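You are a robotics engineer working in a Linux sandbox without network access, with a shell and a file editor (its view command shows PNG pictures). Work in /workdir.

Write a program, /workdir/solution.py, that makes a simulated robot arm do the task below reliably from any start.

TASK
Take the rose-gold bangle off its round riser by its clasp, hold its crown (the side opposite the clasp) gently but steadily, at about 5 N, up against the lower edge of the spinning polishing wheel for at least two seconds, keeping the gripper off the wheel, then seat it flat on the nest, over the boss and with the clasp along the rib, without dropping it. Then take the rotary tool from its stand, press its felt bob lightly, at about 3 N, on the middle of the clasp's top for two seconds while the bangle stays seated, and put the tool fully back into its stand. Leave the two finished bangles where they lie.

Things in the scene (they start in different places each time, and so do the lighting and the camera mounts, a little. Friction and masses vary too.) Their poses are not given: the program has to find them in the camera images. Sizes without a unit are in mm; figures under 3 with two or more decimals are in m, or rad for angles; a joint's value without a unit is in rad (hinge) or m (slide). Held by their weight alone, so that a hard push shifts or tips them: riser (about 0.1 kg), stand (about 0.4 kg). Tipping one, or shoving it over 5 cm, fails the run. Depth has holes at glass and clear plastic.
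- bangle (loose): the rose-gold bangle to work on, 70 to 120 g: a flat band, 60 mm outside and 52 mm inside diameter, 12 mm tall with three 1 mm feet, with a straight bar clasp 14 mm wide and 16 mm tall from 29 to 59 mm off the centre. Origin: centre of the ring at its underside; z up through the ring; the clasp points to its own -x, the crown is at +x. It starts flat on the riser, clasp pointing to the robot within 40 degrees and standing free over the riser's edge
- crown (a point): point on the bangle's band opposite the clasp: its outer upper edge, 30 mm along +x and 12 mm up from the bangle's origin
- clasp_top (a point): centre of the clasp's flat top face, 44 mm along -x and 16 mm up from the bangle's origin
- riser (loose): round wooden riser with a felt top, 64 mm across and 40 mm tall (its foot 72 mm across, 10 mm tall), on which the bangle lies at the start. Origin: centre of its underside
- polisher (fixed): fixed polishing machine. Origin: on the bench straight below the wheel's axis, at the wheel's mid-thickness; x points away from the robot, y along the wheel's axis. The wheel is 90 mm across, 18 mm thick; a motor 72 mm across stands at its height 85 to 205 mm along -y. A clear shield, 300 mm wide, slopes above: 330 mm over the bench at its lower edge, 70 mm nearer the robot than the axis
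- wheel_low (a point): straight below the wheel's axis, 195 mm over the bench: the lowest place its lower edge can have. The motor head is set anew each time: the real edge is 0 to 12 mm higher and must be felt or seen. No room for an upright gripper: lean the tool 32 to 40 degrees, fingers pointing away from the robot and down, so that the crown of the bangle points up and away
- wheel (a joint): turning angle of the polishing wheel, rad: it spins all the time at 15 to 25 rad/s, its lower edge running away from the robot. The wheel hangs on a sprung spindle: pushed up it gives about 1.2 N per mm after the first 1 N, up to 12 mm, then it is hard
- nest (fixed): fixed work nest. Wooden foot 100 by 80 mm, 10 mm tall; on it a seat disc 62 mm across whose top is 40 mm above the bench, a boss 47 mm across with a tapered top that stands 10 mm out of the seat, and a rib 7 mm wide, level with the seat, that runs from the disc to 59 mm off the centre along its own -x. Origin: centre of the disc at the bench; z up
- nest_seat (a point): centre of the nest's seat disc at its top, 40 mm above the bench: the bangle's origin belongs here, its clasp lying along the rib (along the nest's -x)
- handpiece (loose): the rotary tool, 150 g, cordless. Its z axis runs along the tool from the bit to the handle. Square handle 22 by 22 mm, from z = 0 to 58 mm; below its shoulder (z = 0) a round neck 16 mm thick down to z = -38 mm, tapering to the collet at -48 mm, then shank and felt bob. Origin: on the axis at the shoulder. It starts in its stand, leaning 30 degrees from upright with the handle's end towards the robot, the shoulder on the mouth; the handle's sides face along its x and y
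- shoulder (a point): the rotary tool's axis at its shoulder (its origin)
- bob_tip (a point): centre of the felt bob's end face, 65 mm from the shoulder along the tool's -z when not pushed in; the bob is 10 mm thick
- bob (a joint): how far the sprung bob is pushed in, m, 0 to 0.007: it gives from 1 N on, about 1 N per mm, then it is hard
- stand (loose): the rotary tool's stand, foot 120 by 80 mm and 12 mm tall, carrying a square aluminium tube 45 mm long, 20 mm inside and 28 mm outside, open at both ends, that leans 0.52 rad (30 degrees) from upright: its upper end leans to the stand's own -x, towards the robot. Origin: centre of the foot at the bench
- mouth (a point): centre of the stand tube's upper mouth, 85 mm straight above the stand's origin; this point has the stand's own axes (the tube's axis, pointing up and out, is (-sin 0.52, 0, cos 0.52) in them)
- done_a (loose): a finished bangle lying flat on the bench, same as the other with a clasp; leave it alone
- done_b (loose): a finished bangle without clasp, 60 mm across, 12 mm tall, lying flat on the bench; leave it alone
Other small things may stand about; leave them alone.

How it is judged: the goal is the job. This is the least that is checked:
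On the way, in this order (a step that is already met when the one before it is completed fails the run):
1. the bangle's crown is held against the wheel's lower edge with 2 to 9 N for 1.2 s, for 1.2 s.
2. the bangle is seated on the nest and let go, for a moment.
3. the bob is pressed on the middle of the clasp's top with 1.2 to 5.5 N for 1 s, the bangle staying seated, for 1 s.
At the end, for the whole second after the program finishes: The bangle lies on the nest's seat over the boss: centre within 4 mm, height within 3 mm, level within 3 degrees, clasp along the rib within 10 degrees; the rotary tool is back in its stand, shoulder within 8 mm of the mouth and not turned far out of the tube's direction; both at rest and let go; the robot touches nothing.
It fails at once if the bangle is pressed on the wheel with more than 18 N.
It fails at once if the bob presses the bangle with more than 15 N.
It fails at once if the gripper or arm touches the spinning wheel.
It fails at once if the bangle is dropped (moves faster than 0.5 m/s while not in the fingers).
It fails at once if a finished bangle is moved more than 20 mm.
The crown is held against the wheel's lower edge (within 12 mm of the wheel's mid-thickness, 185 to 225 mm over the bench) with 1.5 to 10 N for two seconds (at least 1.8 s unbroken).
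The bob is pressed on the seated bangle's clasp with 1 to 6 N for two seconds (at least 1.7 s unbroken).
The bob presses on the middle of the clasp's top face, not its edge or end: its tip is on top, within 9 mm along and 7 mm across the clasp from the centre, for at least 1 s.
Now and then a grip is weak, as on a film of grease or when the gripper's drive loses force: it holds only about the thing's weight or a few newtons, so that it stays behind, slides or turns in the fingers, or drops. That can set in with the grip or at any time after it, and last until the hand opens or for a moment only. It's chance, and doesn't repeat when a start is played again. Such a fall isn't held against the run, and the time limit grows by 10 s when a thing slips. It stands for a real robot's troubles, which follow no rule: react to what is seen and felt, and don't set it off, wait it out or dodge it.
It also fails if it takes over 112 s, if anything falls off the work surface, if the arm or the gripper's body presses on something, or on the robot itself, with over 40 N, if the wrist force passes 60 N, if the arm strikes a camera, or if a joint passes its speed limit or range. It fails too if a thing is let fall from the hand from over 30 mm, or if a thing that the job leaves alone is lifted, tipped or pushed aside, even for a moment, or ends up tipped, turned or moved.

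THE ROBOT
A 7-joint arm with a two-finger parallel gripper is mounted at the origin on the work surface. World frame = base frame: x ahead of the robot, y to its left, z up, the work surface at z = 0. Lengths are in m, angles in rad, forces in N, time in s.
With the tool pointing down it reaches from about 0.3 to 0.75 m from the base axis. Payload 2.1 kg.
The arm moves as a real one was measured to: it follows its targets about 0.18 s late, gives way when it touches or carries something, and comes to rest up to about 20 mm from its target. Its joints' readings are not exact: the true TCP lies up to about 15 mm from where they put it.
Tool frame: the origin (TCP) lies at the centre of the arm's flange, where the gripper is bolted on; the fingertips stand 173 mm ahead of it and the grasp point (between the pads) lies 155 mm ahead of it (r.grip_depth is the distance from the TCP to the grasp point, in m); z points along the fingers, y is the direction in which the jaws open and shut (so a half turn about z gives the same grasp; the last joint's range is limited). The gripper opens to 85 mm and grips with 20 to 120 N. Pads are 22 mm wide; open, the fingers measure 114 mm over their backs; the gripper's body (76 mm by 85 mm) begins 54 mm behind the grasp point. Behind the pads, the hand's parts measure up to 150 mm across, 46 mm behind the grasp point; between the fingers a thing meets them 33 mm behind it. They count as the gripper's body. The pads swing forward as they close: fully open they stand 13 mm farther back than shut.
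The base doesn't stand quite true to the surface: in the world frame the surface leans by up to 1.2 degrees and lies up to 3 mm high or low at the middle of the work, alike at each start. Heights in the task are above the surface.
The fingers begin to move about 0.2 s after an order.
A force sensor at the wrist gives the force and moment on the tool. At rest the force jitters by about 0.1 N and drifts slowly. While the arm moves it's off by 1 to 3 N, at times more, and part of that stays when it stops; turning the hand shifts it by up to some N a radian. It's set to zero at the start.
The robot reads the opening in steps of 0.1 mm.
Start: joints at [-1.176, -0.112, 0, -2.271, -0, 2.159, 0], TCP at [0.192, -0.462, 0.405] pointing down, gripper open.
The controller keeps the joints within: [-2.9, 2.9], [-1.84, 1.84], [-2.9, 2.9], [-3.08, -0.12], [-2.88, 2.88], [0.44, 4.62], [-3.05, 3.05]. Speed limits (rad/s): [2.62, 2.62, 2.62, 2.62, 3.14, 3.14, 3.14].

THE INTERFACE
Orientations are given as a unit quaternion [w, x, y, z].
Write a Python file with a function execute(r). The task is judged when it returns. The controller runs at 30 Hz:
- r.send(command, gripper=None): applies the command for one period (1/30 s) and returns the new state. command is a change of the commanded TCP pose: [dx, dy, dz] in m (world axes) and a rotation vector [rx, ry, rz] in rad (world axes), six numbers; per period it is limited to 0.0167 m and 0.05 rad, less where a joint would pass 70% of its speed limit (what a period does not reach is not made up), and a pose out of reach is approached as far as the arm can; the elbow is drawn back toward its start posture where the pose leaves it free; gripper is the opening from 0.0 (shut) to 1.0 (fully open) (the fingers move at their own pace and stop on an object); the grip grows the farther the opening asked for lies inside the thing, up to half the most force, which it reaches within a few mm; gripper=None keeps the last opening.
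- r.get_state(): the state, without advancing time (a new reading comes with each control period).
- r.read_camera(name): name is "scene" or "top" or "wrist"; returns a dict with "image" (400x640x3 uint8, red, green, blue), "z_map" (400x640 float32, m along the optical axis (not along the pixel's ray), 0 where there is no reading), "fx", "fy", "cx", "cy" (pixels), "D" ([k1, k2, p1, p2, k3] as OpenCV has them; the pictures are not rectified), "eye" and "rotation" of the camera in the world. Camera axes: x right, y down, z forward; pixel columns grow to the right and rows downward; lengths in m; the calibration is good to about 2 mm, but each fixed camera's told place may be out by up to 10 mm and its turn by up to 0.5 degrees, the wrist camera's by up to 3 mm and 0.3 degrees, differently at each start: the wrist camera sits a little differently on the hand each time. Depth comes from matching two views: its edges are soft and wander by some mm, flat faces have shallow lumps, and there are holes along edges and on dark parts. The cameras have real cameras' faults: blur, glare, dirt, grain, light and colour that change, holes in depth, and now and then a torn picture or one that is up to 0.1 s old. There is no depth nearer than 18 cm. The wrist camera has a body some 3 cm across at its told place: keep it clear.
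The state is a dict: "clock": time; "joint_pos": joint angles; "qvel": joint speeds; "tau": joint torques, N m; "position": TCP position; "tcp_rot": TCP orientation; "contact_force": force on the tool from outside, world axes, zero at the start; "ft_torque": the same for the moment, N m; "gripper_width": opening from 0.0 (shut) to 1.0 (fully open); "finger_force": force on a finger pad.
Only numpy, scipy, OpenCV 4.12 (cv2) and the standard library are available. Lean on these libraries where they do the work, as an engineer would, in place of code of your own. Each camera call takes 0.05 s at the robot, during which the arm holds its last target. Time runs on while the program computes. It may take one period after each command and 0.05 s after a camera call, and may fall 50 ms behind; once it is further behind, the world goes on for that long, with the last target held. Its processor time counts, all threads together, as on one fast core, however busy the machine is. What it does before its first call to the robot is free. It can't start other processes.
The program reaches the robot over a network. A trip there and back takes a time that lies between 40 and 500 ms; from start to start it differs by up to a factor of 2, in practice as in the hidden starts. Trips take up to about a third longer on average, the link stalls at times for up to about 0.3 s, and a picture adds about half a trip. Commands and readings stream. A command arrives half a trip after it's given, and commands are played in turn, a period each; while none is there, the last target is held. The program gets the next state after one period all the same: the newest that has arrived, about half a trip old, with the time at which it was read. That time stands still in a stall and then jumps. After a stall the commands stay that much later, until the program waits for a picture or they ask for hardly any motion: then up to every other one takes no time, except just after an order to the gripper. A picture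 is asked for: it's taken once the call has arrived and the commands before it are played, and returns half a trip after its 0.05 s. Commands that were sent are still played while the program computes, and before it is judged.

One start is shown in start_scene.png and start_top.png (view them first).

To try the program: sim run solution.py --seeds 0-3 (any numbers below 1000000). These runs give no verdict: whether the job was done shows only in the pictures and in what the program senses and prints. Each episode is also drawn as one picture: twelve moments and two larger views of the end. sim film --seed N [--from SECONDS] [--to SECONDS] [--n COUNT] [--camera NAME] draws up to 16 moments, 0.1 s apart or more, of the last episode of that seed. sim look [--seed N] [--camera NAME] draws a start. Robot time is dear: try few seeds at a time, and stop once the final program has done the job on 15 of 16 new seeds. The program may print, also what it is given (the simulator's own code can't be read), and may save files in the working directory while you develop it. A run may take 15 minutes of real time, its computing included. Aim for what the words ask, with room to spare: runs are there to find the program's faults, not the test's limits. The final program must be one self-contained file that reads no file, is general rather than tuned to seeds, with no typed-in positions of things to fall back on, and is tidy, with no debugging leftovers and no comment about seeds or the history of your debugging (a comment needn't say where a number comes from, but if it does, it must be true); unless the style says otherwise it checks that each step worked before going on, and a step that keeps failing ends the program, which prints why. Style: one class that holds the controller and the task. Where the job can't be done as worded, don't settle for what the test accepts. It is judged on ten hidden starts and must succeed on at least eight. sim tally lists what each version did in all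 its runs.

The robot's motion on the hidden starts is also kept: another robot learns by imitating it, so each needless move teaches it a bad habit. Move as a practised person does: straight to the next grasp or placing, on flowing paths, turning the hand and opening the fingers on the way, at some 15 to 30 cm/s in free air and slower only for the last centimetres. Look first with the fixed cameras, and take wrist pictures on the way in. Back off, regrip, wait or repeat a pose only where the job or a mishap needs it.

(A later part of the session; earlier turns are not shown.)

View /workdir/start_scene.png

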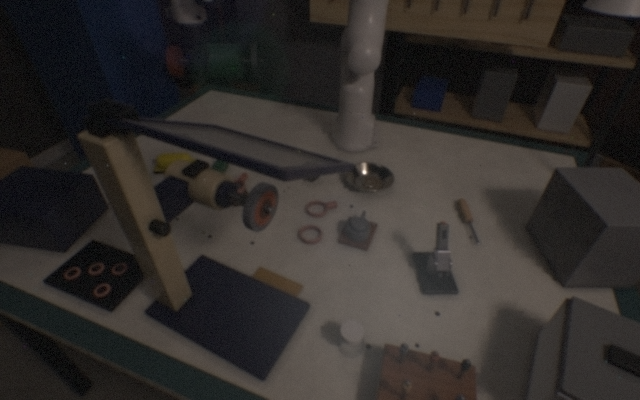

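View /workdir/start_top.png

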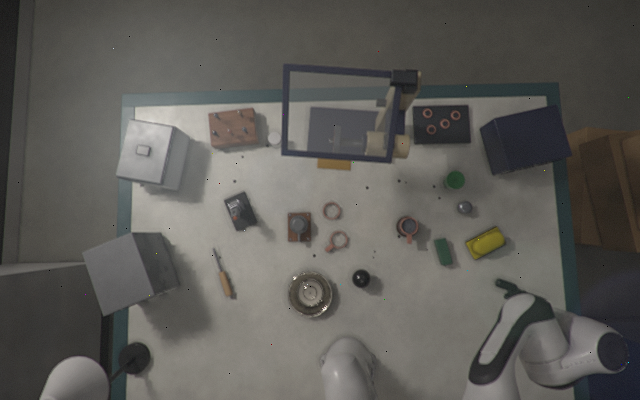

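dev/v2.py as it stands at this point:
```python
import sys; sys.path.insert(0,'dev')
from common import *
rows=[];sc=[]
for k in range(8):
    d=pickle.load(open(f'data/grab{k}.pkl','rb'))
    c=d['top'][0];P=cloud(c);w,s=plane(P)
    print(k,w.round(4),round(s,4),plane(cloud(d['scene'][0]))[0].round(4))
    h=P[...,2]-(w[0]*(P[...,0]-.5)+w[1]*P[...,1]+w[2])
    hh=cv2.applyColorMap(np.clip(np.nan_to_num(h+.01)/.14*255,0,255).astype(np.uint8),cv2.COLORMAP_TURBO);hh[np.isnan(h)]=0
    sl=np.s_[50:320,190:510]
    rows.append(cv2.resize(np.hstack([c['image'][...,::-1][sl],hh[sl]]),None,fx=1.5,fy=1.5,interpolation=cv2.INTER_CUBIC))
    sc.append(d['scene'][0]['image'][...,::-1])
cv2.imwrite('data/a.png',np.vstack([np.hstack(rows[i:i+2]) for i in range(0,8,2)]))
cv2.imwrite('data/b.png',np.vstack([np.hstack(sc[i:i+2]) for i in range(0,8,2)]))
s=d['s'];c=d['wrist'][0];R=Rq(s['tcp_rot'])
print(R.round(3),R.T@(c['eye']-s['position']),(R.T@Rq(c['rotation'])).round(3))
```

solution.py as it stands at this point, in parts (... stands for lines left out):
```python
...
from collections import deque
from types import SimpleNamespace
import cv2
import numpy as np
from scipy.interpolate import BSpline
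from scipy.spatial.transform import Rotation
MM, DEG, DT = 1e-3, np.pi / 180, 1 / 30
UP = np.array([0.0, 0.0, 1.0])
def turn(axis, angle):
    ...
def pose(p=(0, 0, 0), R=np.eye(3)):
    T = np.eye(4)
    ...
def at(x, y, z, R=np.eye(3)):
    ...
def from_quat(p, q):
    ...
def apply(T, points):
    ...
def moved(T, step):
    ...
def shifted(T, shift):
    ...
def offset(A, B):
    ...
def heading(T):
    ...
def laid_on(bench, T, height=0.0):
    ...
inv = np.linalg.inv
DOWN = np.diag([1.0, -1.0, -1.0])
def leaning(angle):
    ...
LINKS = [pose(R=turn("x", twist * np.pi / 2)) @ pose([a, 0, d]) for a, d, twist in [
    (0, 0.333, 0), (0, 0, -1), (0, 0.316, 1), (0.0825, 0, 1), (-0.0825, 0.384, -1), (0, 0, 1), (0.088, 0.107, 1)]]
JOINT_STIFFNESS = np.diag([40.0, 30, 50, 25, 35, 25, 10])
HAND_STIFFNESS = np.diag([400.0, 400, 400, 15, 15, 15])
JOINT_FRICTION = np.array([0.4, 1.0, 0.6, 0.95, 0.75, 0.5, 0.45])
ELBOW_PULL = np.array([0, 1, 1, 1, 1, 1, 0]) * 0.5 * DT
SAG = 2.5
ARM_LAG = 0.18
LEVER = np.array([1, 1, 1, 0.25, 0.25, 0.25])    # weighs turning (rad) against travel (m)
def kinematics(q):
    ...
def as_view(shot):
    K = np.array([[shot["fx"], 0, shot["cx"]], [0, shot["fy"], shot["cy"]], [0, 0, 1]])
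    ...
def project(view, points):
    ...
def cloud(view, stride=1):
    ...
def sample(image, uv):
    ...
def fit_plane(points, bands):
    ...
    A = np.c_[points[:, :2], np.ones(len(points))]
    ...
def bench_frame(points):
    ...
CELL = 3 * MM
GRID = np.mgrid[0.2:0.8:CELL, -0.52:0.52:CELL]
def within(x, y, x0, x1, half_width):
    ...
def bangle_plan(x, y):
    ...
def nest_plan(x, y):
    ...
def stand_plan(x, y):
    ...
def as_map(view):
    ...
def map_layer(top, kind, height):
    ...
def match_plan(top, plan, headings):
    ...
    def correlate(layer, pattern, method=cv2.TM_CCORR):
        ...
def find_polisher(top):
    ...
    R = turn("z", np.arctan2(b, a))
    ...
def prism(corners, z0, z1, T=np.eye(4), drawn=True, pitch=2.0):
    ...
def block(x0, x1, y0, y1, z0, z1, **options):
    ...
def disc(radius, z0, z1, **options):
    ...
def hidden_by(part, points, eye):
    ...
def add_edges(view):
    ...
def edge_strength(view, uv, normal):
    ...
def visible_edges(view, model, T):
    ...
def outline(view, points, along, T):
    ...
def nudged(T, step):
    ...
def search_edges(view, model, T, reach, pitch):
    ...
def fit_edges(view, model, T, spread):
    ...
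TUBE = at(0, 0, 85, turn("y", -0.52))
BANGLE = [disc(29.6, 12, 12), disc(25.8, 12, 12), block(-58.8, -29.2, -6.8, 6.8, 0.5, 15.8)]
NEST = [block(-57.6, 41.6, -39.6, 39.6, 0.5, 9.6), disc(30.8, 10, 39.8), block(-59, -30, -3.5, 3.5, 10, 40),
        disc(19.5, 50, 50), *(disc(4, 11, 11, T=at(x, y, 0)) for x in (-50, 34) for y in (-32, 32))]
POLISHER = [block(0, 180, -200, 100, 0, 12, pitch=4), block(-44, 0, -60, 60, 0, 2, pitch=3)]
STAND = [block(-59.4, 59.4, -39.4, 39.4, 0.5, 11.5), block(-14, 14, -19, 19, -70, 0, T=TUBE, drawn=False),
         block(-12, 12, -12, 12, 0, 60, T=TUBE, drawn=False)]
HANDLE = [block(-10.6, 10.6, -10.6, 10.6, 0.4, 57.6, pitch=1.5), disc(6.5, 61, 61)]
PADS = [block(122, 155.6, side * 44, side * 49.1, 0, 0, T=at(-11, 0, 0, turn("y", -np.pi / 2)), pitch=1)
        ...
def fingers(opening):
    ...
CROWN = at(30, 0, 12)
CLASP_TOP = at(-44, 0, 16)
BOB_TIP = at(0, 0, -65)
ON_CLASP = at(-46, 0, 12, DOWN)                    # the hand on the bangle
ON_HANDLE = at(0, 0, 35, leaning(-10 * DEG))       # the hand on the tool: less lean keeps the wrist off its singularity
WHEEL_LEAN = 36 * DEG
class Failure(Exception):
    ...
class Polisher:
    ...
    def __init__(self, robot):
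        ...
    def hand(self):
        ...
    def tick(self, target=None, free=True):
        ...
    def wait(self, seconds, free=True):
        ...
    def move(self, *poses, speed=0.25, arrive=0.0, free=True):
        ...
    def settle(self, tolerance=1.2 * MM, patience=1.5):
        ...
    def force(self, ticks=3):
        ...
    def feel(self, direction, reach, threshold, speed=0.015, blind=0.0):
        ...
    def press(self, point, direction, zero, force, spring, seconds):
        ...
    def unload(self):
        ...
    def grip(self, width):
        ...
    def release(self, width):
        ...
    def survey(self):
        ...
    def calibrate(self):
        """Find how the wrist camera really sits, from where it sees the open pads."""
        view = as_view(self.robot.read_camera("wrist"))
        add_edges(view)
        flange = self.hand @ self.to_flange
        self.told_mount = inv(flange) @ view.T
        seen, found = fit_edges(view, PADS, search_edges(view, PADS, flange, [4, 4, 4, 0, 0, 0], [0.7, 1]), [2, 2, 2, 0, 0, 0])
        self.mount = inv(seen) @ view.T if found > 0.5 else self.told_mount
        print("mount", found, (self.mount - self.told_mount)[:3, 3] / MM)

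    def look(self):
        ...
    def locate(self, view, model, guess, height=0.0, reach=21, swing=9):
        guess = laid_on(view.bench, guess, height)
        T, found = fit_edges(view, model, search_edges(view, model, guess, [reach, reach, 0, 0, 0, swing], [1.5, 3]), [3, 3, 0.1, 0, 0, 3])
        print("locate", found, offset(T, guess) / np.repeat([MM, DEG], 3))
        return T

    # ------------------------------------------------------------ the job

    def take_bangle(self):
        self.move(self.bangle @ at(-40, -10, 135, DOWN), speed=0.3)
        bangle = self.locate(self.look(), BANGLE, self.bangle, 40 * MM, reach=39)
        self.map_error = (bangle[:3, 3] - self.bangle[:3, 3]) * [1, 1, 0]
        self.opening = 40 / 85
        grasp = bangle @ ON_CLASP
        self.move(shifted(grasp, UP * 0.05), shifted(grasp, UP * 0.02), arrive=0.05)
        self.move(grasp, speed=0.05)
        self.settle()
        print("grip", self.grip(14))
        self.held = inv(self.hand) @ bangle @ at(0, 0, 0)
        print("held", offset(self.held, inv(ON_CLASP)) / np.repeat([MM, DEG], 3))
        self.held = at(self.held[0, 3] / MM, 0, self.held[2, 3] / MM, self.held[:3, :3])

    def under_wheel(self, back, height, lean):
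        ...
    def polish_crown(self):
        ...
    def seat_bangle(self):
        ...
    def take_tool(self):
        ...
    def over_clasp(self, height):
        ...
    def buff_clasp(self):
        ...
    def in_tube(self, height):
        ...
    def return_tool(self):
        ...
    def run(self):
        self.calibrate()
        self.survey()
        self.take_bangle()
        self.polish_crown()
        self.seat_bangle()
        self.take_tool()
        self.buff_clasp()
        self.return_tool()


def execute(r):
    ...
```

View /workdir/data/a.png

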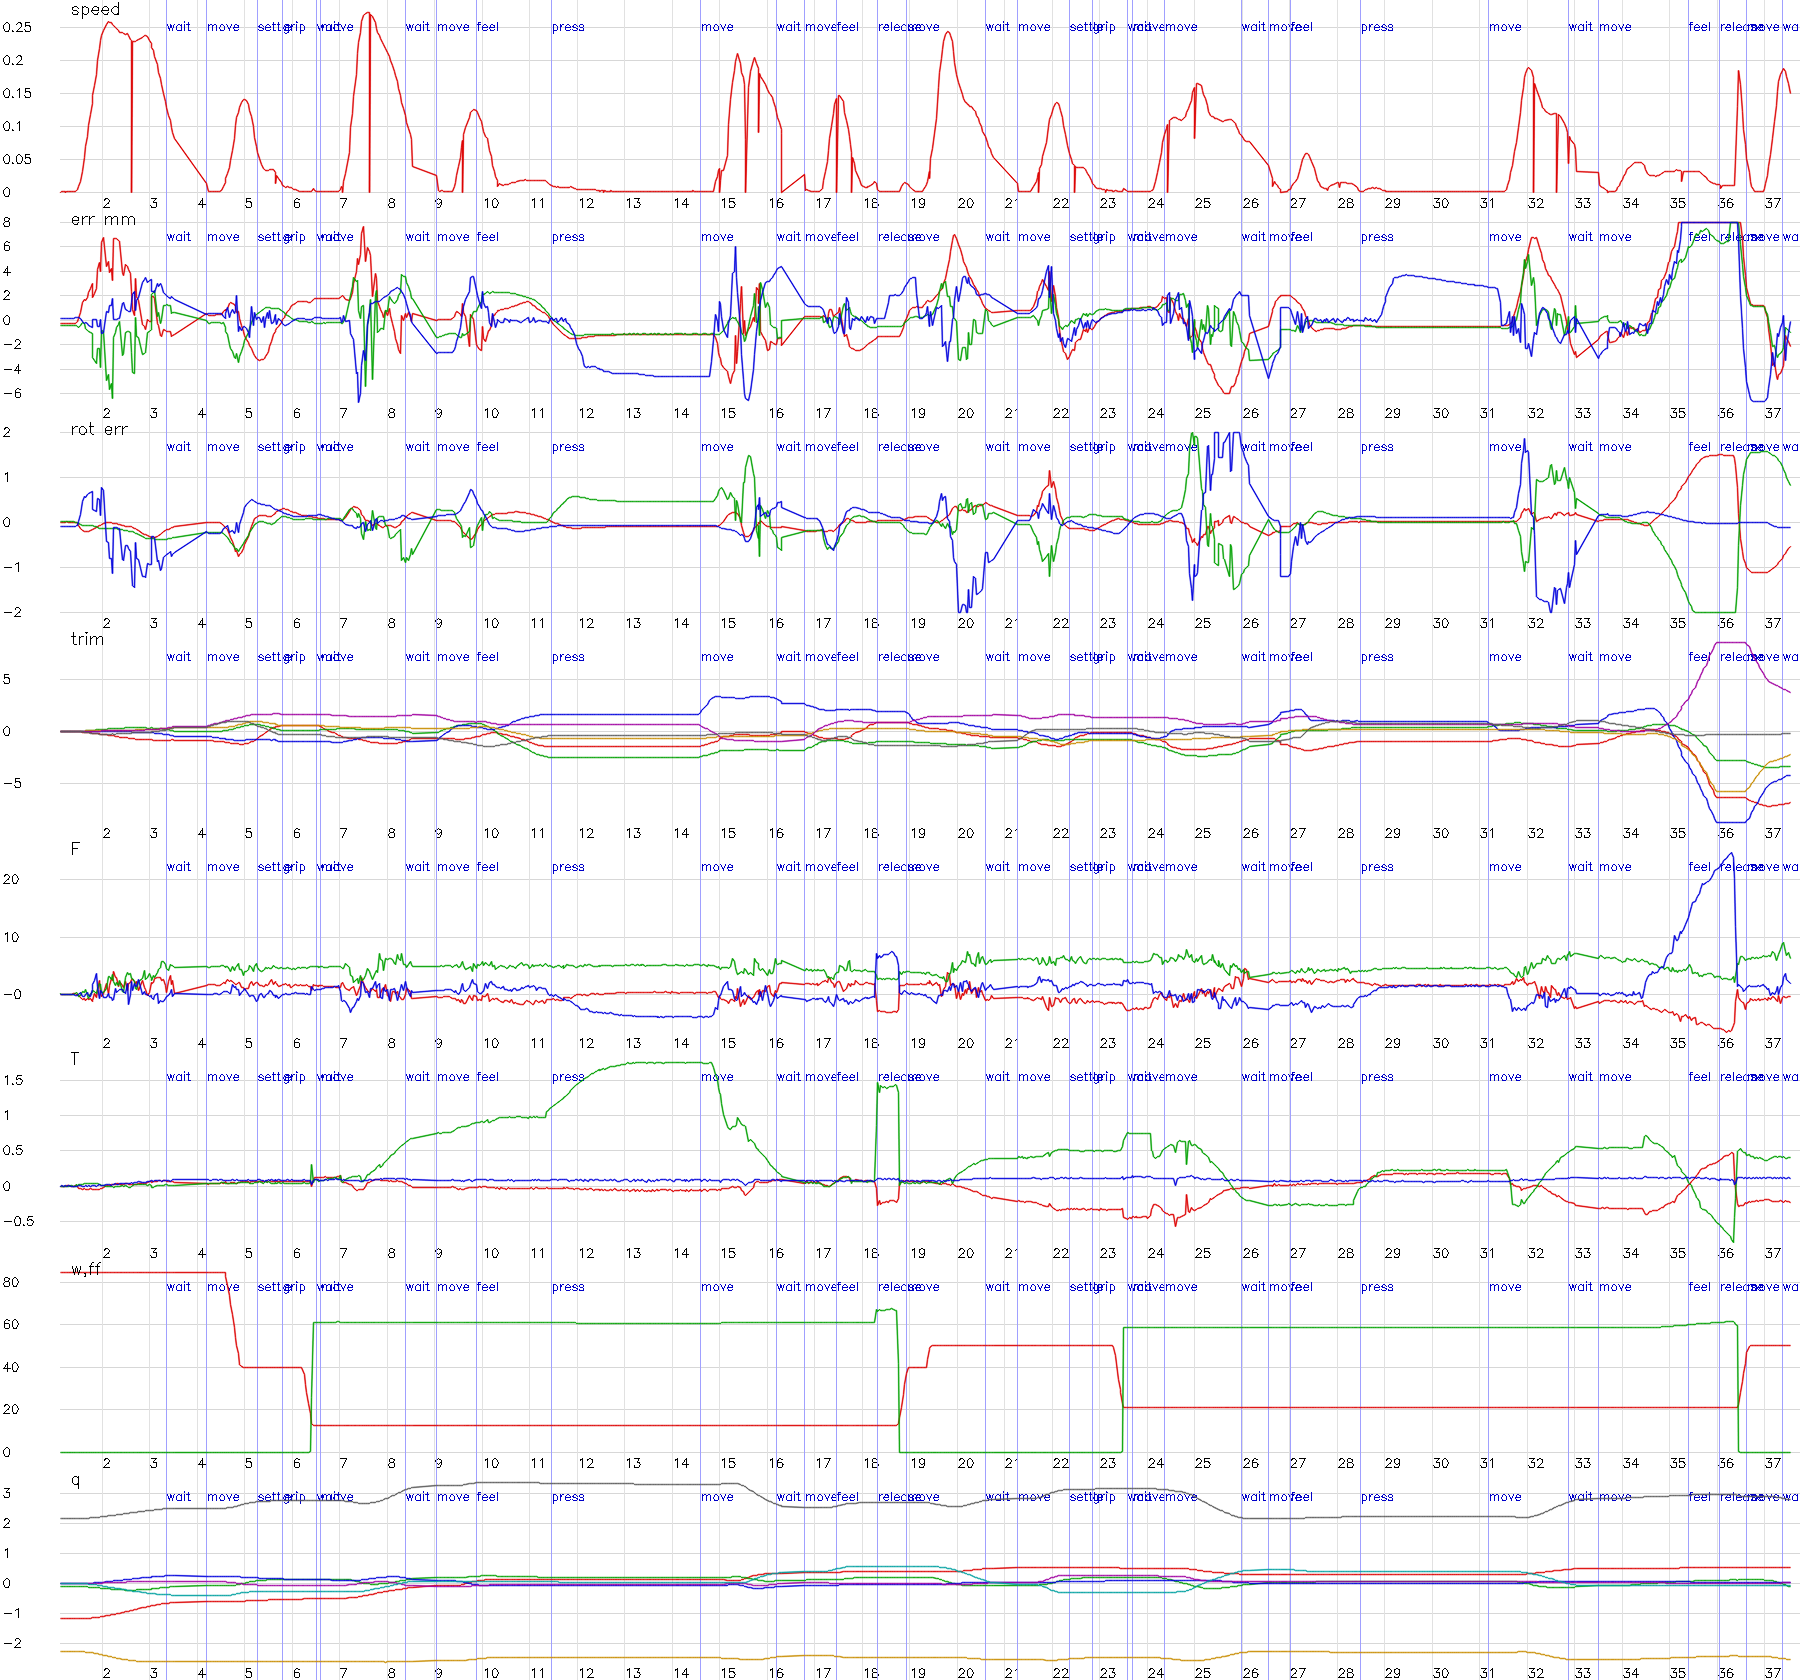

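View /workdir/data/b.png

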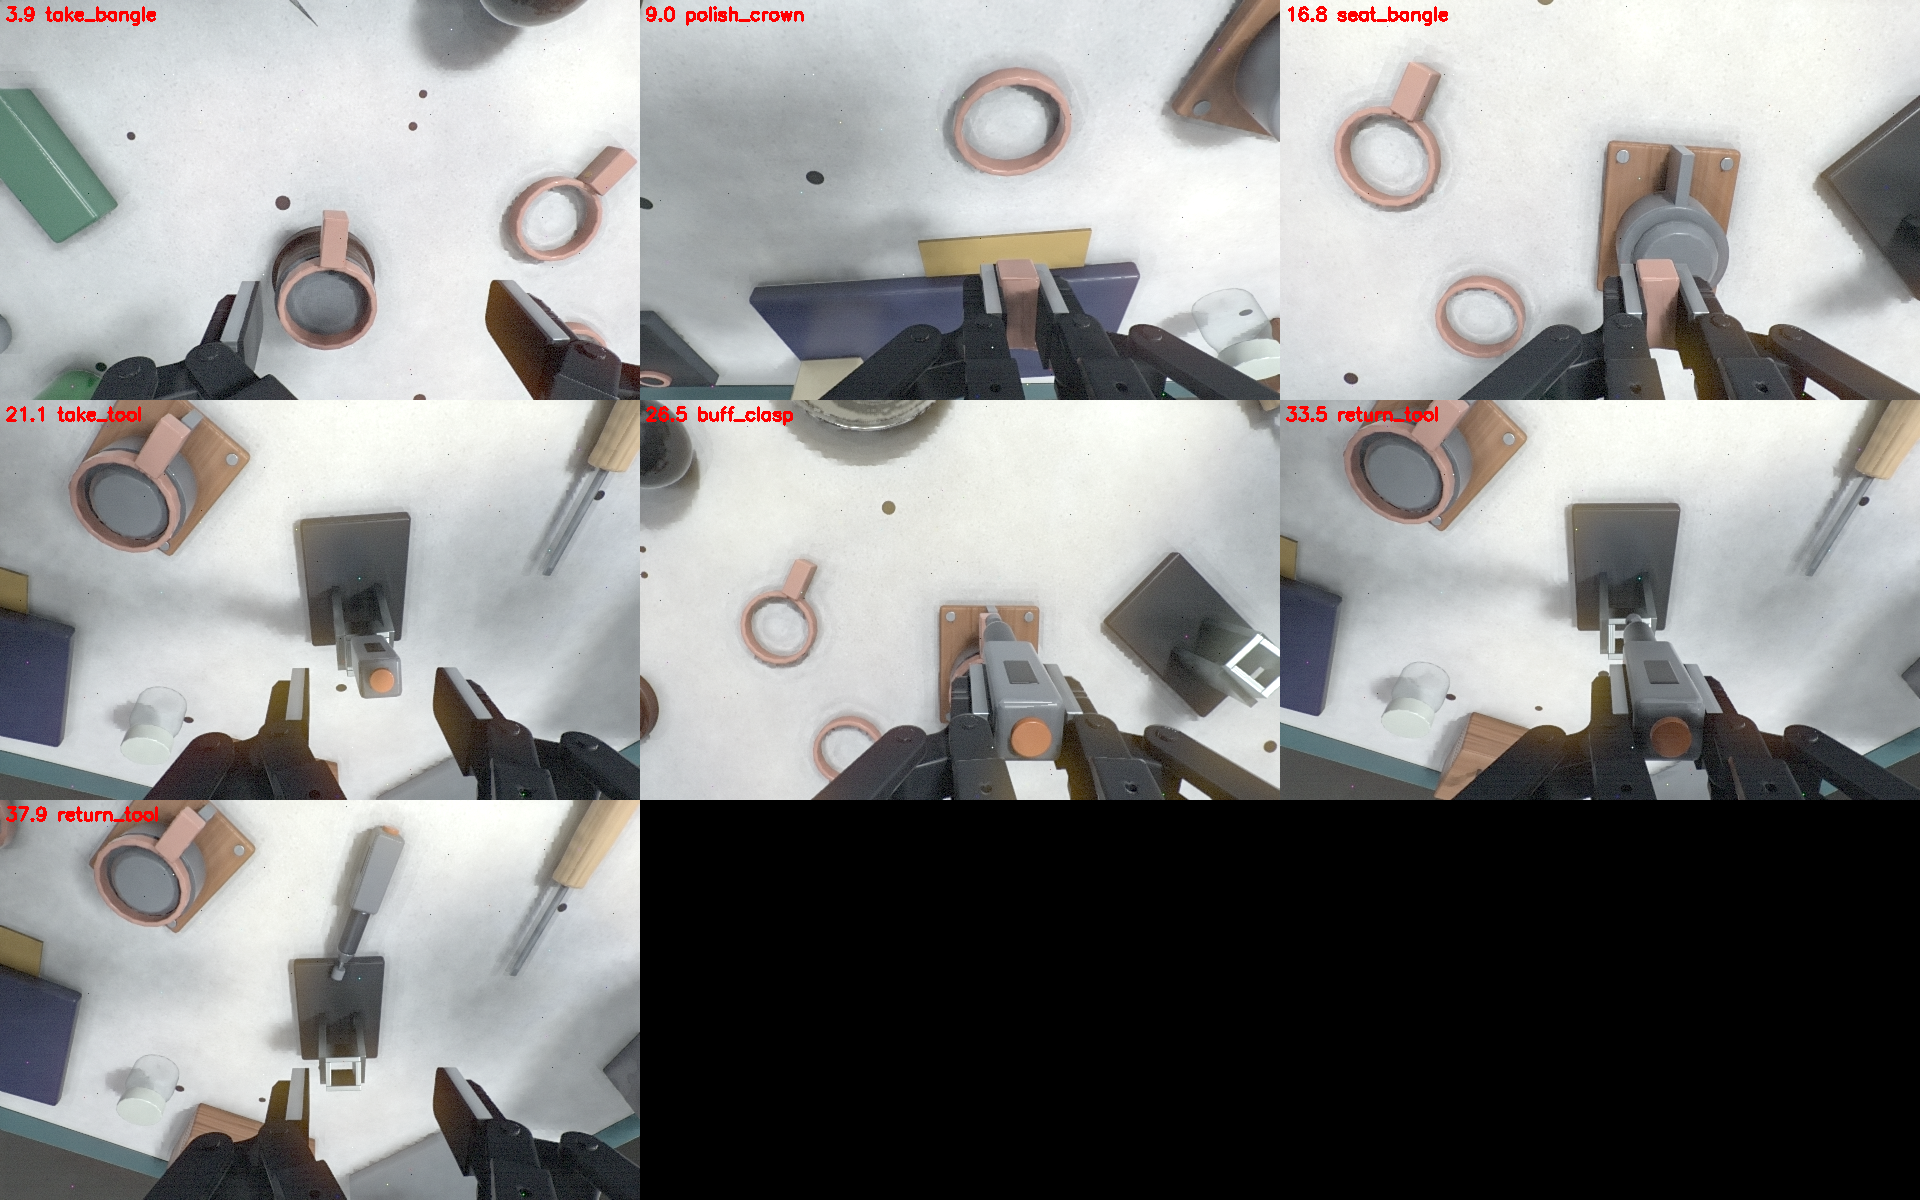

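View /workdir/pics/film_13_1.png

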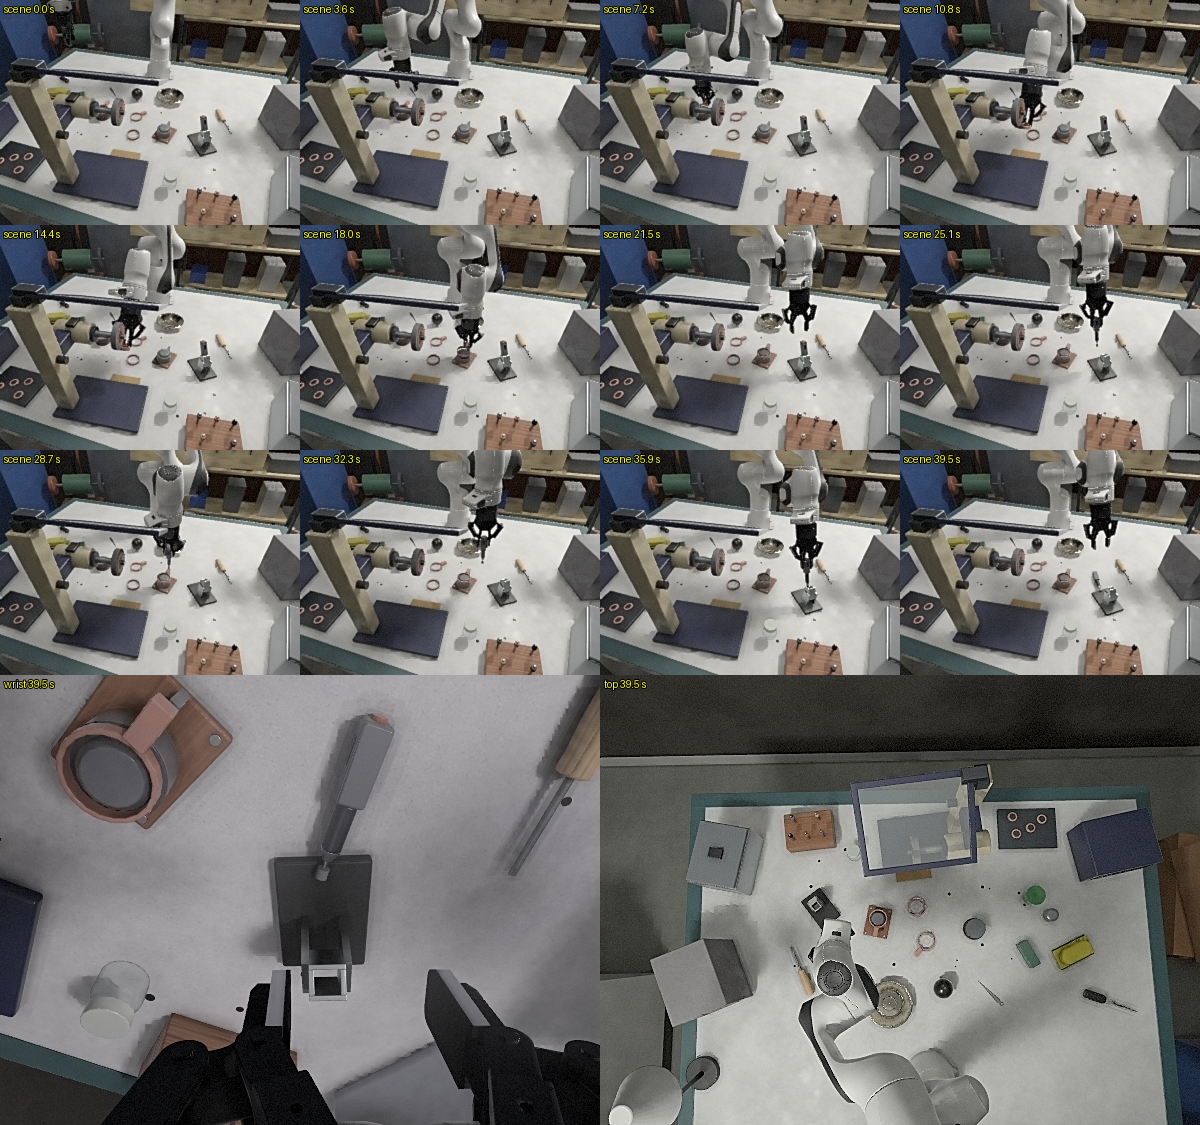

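```bash
cd /workdir; cat > dev/lib.py <<'E'
import sys,pickle,glob,time; sys.path[:0]=['dev','.']
from solution import *
np.set_printoptions(precision=1,suppress=True,linewidth=170)
U=np.repeat([MM,DEG],3)
def load(tag): return pickle.load(open(glob.glob(f'data/run_*{tag}*.pkl')[0],'rb'))
def mk(s):
    V=s['vars'];view=as_view(s['shot']);flange=view.T@inv(V['told_mount'])
    view.T,view.hand=flange@V['mount'],flange@at(0,0,154.7)
    view.screens=[(fingers(s['state']['gripper_width']),flange)];view.bench=bench_frame(cloud(view,4));add_edges(view);return view
def own(A,B): return offset(inv(B)@A,np.eye(4))/U
def draw(view,items,size=160,zoom=3.9,c=None):
    uv=np.vstack([project(view,apply(T,visible_edges(view,m,T)[0])) for m,T in items])
    c=np.rint((uv.min(0)+uv.max(0))/2) if c is None else np.array(c)
    im=cv2.getRectSubPix(view.image[...,::-1].copy(),(size+1,size+1),tuple(map(float,c)))
    im=(255*(im/np.percentile(im,99.5)).clip(0,1)**.7).astype(np.uint8)
    im=cv2.resize(im,None,fx=zoom,fy=zoom,interpolation=cv2.INTER_CUBIC)
    for q in(uv-c+size/2+.5)*zoom-.5:cv2.circle(im,tuple(np.rint(q*16).astype(int)),18,(0,170,0),-1,cv2.LINE_AA,4)
    return im
def sheet(ims,n,fn='data/a.png'):
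    ims=[cv2.resize(i,ims[0].shape[1::-1]) for i in ims];ims+=[ims[0]*0]*(-len(ims)%n)
    cv2.imwrite(fn,np.vstack([np.hstack(ims[i:i+n]) for i in range(0,len(ims),n)]))
E
cat > dev/t14.py <<'E'
from lib import *
ims=[]
for tag in('a_0003','a_7469'):
    S=load(tag)['shots'][2:];V=[mk(s) for s in S]
    for i in(1,2):
        v=V[i];T0=v.hand@S[i]['vars']['held'];T,q=fit_edges(v,BANGLE[2:],search_edges(v,BANGLE[2:],T0,[5,1,5,0,0,0],[.7,1]),[2,1,2,.3,2,.3]);print('bangle',own(T,T0),q)
    b=[T,T0]
    for i in(4,5):
        v=V[i];T0=v.hand@S[i]['vars']['held'];T,q=fit_edges(v,HANDLE,search_edges(v,HANDLE,T0,[4,1,4,0,6,0],[1,2]),[2,1,2,1,3,1]);print('tool',own(T,T0),q)
    v=V[3];st=S[4]['vars']['stand'];tool=search_edges(v,HANDLE,st@TUBE,[2,2,0,4,6,0],[1,2]);tool,_=fit_edges(v,HANDLE,tool,[1,1,.3,2,2,3])
    ims+=[draw(V[2],[(BANGLE[2:],b[0]),(NEST,S[3]['vars']['nest'])],200,3.1),draw(v,[(HANDLE,tool),(STAND,st)],200),draw(V[5],[(HANDLE,T),([disc(5,-65,-57),disc(8,-38,-38)],T)],160)]
    ims+=[draw(V[6],[(STAND+[block(-14,14,-14,14,0,0,T=TUBE),block(-10,10,-10,10,0,0,T=TUBE)],st)],160,c=(345,220))] if tag=='a_7469' else []
ims.append(draw(V[6],[(STAND,st)],170,c=(360,100)))
ims.append(draw(V[0],[(BANGLE,S[1]['vars']['held']*0+(lambda L:from_quat(L['position'],L['tcp_rot'])@at(0,0,154.7))([l for l in load(tag)['log'] if l['where'][0]=='take_bangle'][-1])@S[1]['vars']['held'])]))
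sheet(ims,3)
E
python3 dev/t14.py
```

View /workdir/data/a.png

```text
bangle [ 1.8 -0.1 -0.7 -0.   0.6  0.1] 0.8235294117647058
bangle [ 4.7  0.6 -4.7 -0.  -1.2  0. ] 0.92
tool [-6.5 -1.1  0.4 -0.   3.5  0.4] 0.6853146853146853
tool [-6.  -0.4  0.3  0.8  3.   0.5] 0.7027027027027027
bangle [ 1.2 -0.3 -2.  -0.   0.4  0.1] 0.74
bangle [-1.1 -1.1  0.9  0.1  1.2  0.1] 0.7692307692307693
tool [-5.3 -1.4  0.1 -0.9  4.4  1.9] 0.6906474820143885
tool [-4.2 -0.3 -3.3  0.2  5.3  1.5] 0.6666666666666666
```

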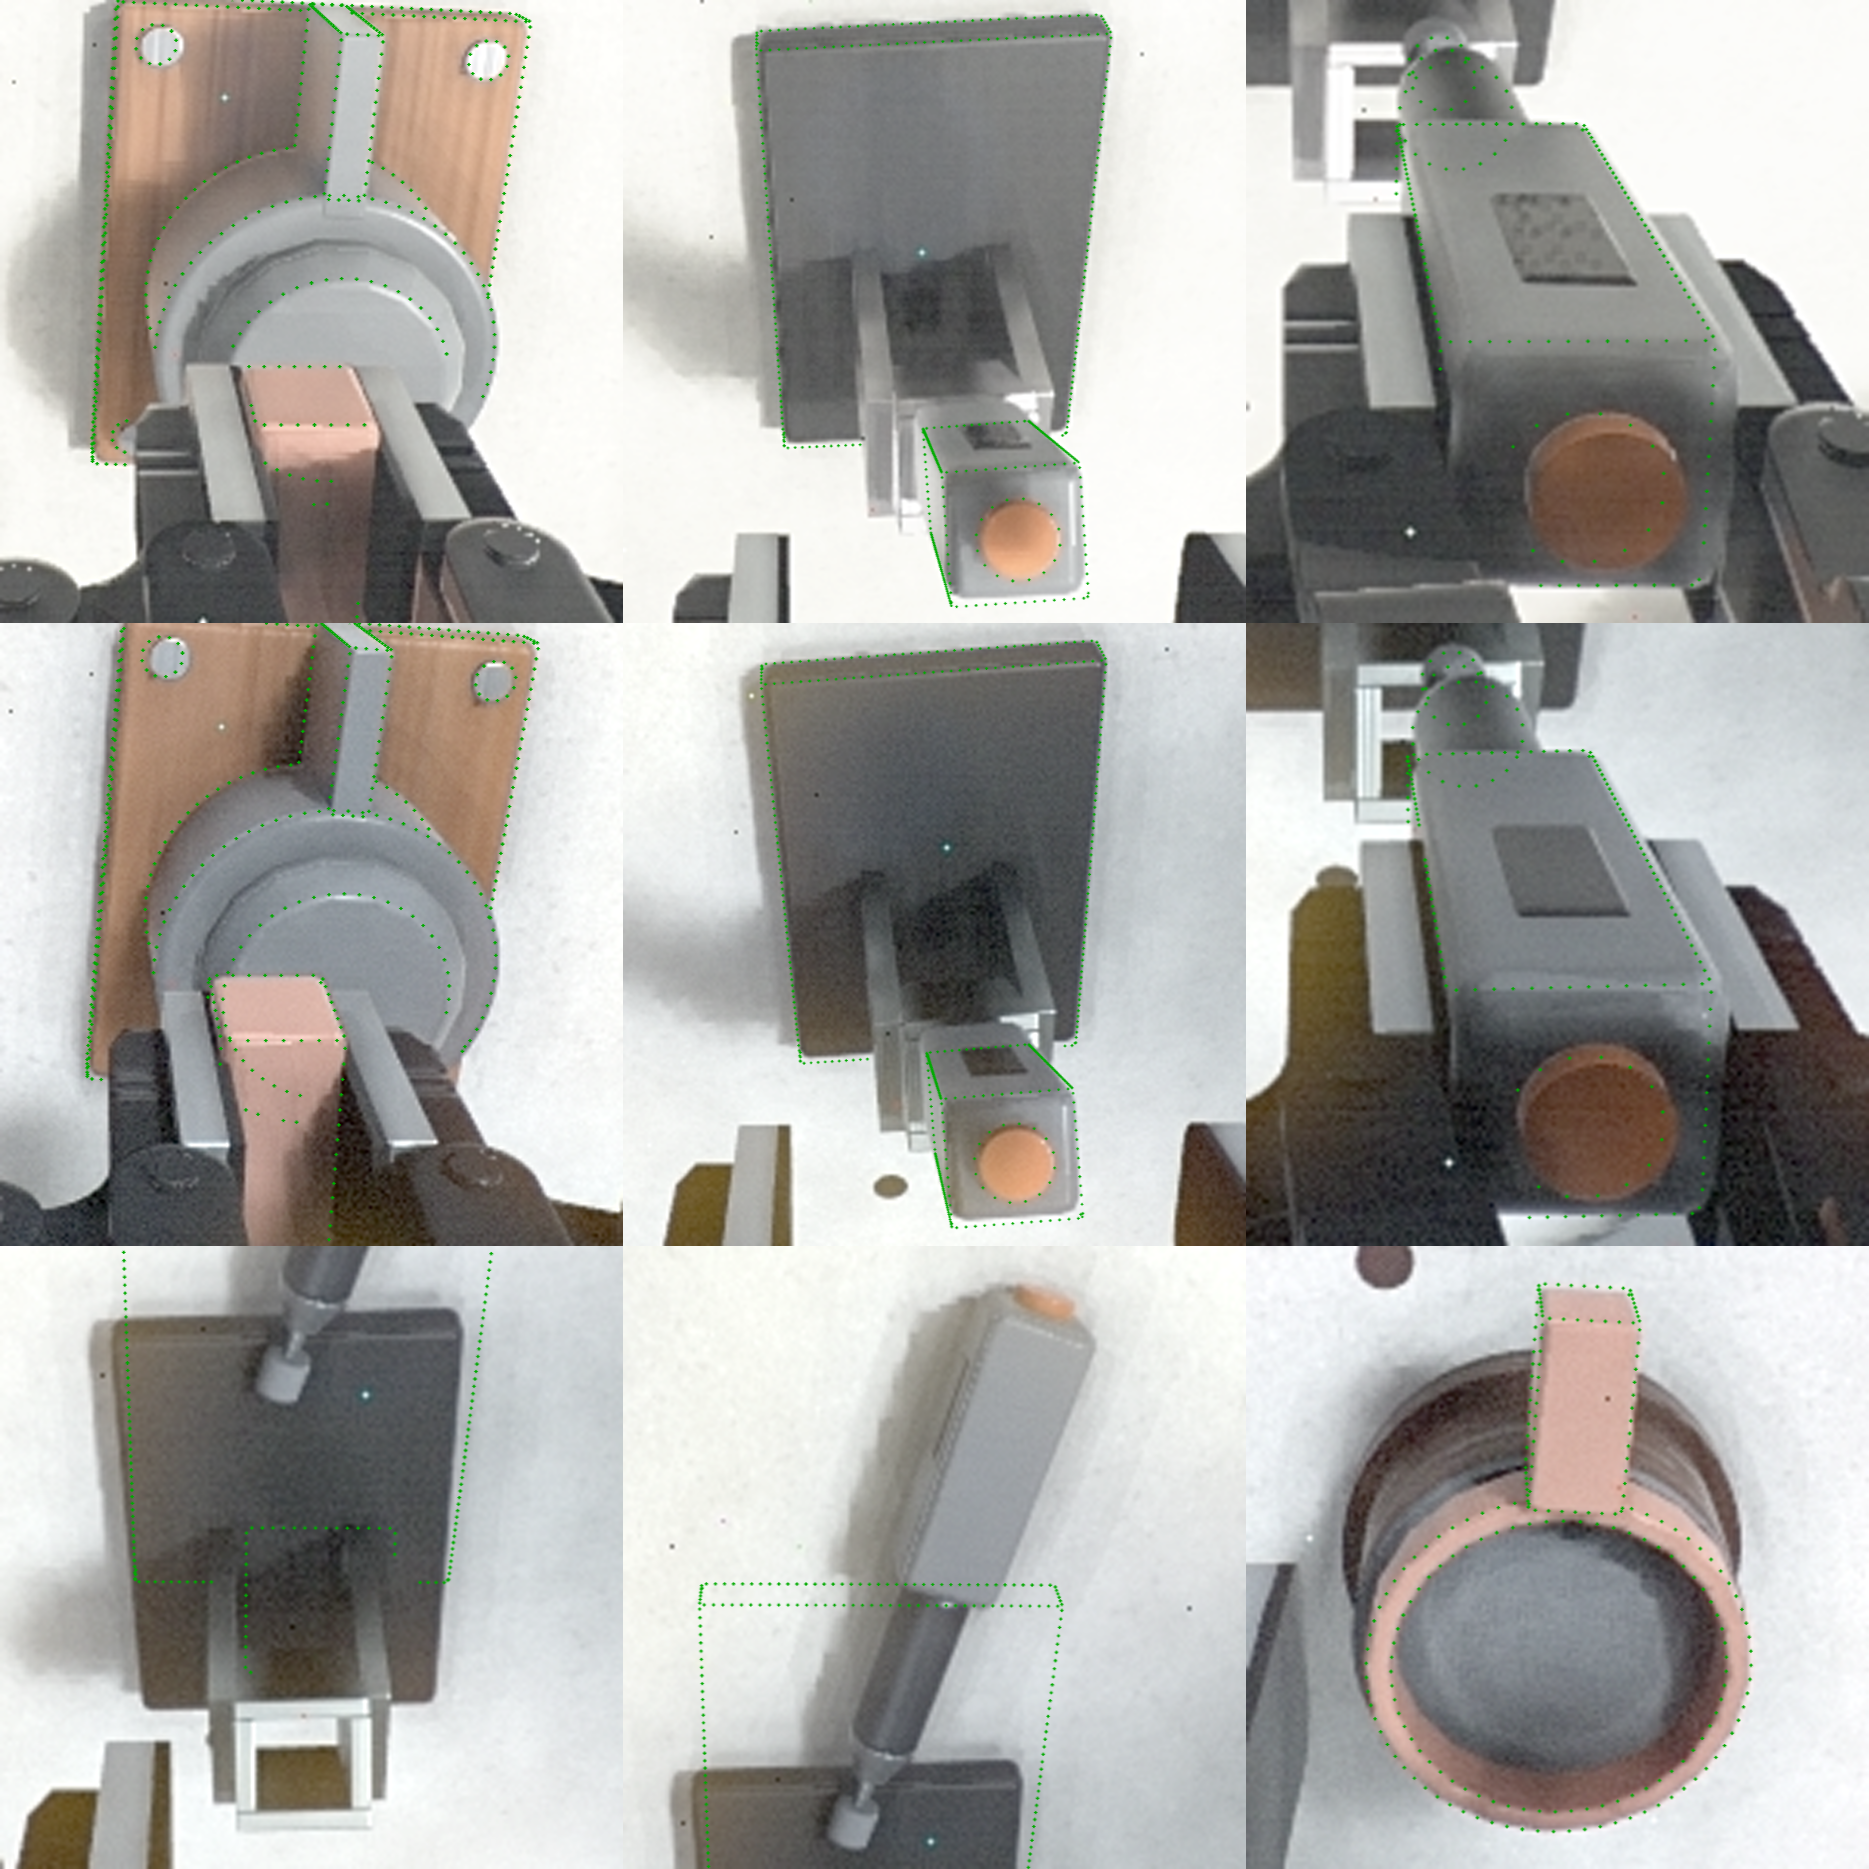

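```bash
cd /workdir; cat > dev/t15.py <<'E'
from lib import *
np.set_printoptions(precision=2)
for tag in('a_0003','a_7469'):
    d=load(tag);L=d['log'];S=d['shots'][2:]
    H=lambda l:from_quat(l['position'],l['tcp_rot'])@at(0,0,154.7)
    for job,nxt in(('polish_crown','press'),('seat_bangle','release'),('buff_clasp','press')):
        f=[l for l in L if l['where'][:2]==[job,'feel']];p=[l for l in L if l['where'][:2]==[job,nxt]]
        a=f[-14:-5];b=p[-15:-5] if nxt=='press' else p[3:9]
        dF,dT=[np.mean([l[k] for l in b],0)-np.mean([l[k] for l in a],0) for k in('contact_force','ft_torque')]
        R=H(b[0])[:3,:3];print(job,dF,'hand frame',R.T@dF,R.T@dT)
    N=S[3]['vars']['nest'];held=S[2]['vars']['held']
    for l in [l for l in L if l['where'][0]=='seat_bangle'][-40::2]:print(round(l['clock'],2),l['where'][1],own(H(l)@held,N@at(0,0,40)),l['contact_force'],l['ft_torque'])
    for s in S:
        print(s['where'][0],own(as_view(s['shot']).T@inv(s['vars']['told_mount']),from_quat(s['state']['position'],s['state']['tcp_rot'])),abs(s['state']['qvel']).max())
E
python3 dev/t15.py
```

```text
polish_crown [ 1.65 -0.07 -5.14] hand frame [-1.77 -0.03  5.1 ] [-0.03 -0.8   0.01]
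seat_bangle [-3.31 -1.09  7.34] hand frame [-3.24  0.38 -7.44] [-0.13 -0.96 -0.06]
buff_clasp [-0.55 -0.3   2.59] hand frame [-0.96  0.19 -2.48] [-0.06 -0.41 -0.  ]
18.96 feel [-2.45 -0.07 10.53  0.09  0.08  0.22] [-7.58 -4.19 -1.  ] [-0.11  0.36  0.07]
19.02 feel [-2.32 -0.06 10.14  0.09  0.05  0.2 ] [-7.62 -4.59 -1.11] [-0.1   0.36  0.07]
19.07 feel [-2.24 -0.09  9.68  0.1   0.03  0.18] [-7.97 -4.45 -1.06] [-0.12  0.36  0.07]
19.13 feel [-2.17 -0.21  8.83  0.11  0.01  0.15] [-7.89 -4.68 -0.83] [-0.1   0.36  0.07]
19.2 feel [-1.87  0.17  8.23  0.13 -0.04  0.15] [-8.16 -4.19 -0.57] [-0.12  0.39  0.08]
19.28 feel [-1.29  0.37  7.07  0.12 -0.05  0.12] [-8.14 -4.13 -1.09] [-0.1   0.37  0.07]
19.36 feel [-0.62  0.04  5.54  0.12 -0.06  0.08] [-9.2  -2.94  0.19] [0.5  0.76 0.1 ]
19.42 feel [-0.06  0.48  4.56  0.14 -0.09  0.11] [-9.77 -2.87  1.64] [0.43 0.87 0.19]
19.48 feel [-0.11  1.22  3.27  0.15 -0.05  0.14] [-8.25 -3.98 -1.02] [-0.03  0.41  0.08]
19.57 feel [-0.02  1.27  1.21  0.13 -0.03  0.12] [-8.25 -3.55 -0.77] [0.17 0.58 0.13]
19.62 release [ 0.27  1.43  0.69  0.14 -0.07  0.13] [-11.25  -4.07   4.02] [-0.13  1.39  0.17]
19.68 release [ 0.24  1.49  0.65  0.11 -0.06  0.16] [-11.5   -4.51   5.47] [-0.19  1.34  0.14]
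19.75 release [ 0.25  1.49  0.66  0.09 -0.07  0.17] [-11.75  -4.59   6.49] [-0.14  1.41  0.14]
19.82 release [ 0.24  1.49  0.66  0.07 -0.07  0.17] [-11.88  -4.66   7.09] [-0.16  1.45  0.13]
19.9 release [ 0.24  1.49  0.64  0.04 -0.08  0.16] [-12.5   -4.71   8.55] [-0.18  1.57  0.15]
19.94 release [ 0.23  1.49  0.63  0.02 -0.08  0.16] [-12.68  -4.8    9.32] [-0.2   1.65  0.14]
20.01 release [ 0.26  1.5   0.67  0.02 -0.08  0.16] [-12.14  -4.75   7.19] [-0.2   1.52  0.15]
20.07 release [ 0.26  1.51  0.67  0.02 -0.08  0.16] [-12.12  -5.     7.62] [-0.26  1.54  0.15]
20.13 release [ 0.22  1.43  0.5   0.01 -0.07  0.16] [-7.66 -4.34 -0.25] [-0.09  0.37  0.07]
20.2 release [ 0.39  0.88  0.23  0.   -0.05  0.09] [-7.69 -4.45  0.08] [-0.11  0.34  0.06]
take_bangle [-0.04 -1.08  0.03  0.04 -0.01  0.25] 0.026418515002467568
polish_crown [-1.14 -0.94 -0.41  0.06 -0.13  0.09] 0.010234414748478676
seat_bangle [-0.37  0.   -0.85 -0.03  0.12  0.1 ] 0.014345088775391097
take_tool [-1.12  0.29 -0.25 -0.03 -0.09 -0.02] 0.004767288122418694
buff_clasp [-1.05  0.51 -0.4   0.08  0.04 -0.01] 0.029712906727690187
return_tool [-1.26  0.54 -0.82 -0.02 -0.15  0.02] 0.02004099706017581
return_tool [ 1.88 -0.46 -0.45  0.04  0.15  0.02] 0.03019745737539999
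polish_crown [ 1.71  0.11 -5.06] hand frame [-1.69 -0.06  5.07] [ 0.01 -0.77  0.  ]
seat_bangle [-4.98 -1.45  7.89] hand frame [-4.36  2.39 -8.03] [-0.56 -1.24 -0.04]
buff_clasp [-0.85  0.3   3.53] hand frame [-1.38 -0.16 -3.37] [ 0.07 -0.5  -0.  ]
17.6 feel [ 3.61 -1.24 31.13  0.11 -0.02  0.53] [ 0.55  4.75 -0.69] [0.14 0.12 0.07]
17.67 feel [ 0.2   0.26 24.47  0.1  -0.01  0.34] [ 1.    4.17 -1.07] [0.14 0.12 0.08]
17.73 feel [-1.35  0.53 19.42  0.08  0.03  0.31] [ 1.8   5.9  -1.48] [0.12 0.12 0.08]
17.78 feel [-1.86  0.22 15.55  0.02  0.09  0.32] [ 1.97  3.98 -1.37] [0.07 0.04 0.08]
17.8 feel [-1.94  0.17 14.69  0.01  0.1   0.32] [ 1.81  3.97 -1.56] [0.07 0.08 0.08]
17.87 feel [-2.15 -0.01 12.16 -0.02  0.13  0.32] [ 2.43  4.19 -0.86] [0.09 0.07 0.08]
17.98 feel [-2.04 -0.33 10.28 -0.03  0.12  0.29] [ 1.78  4.08 -0.97] [0.08 0.07 0.07]
18.07 feel [-1.73 -0.59  9.79 -0.01  0.09  0.25] [ 2.01  4.27 -0.51] [0.08 0.07 0.07]
18.12 feel [-1.55 -0.7   9.48 -0.    0.07  0.23] [ 2.04  4.   -0.6 ] [0.07 0.06 0.08]
18.18 feel [-1.38 -0.78  8.97  0.01  0.04  0.21] [ 1.89  3.99 -0.51] [0.08 0.06 0.08]
18.27 feel [-1.23 -0.78  7.76  0.02  0.01  0.21] [ 1.98  4.02 -0.52] [0.07 0.07 0.07]
18.32 release [-0.98 -0.62  7.52  0.04 -0.01  0.21] [-2.98  2.66  6.23] [-0.28  1.46  0.11]
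18.38 release [-0.98 -0.63  7.52  0.03 -0.01  0.19] [-3.    2.71  6.46] [-0.26  1.43  0.11]
18.44 release [-0.99 -0.65  7.51  0.03 -0.01  0.17] [-2.94  2.81  6.88] [-0.23  1.39  0.1 ]
18.5 release [-0.98 -0.68  7.51  0.03 -0.01  0.15] [-3.08  2.7   7.04] [-0.21  1.38  0.1 ]
18.58 release [-1.   -0.69  7.49  0.03 -0.01  0.12] [-3.1   2.7   7.21] [-0.2   1.41  0.11]
18.66 release [-0.99 -0.71  7.5   0.03 -0.01  0.1 ] [-3.06  2.7   7.24] [-0.2   1.41  0.11]
18.73 release [-0.99 -0.71  7.52  0.03 -0.01  0.1 ] [-3.11  2.63  6.66] [-0.23  1.42  0.1 ]
18.78 release [-0.96 -0.73  7.49  0.03 -0.01  0.09] [1.48 3.97 0.36] [0.06 0.01 0.07]
18.86 release [-0.27 -0.4   7.9   0.07 -0.07  0.05] [1.63 4.08 0.53] [0.08 0.05 0.07]
take_bangle [-0.32 -0.67  0.02  0.03  0.    0.05] 0.03741559948132275
polish_crown [-1.05 -0.89 -0.14  0.07 -0.1   0.02] 0.012498880897990939
seat_bangle [-0.58  0.22 -1.12  0.05  0.08 -0.08] 0.01737472390902663
take_tool [ 0.02 -0.01 -0.1   0.   -0.    0.08] 0.0007949722598203813
buff_clasp [-0.74  0.38 -0.54  0.    0.06 -0.14] 0.038232279149432204
return_tool [-0.61 -0.05 -0.54 -0.01 -0.03  0.18] 0.017697678188665914
return_tool [ 2.15 -0.02 -0.83 -0.01  0.2   0.02] 0.021908688598723226
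```

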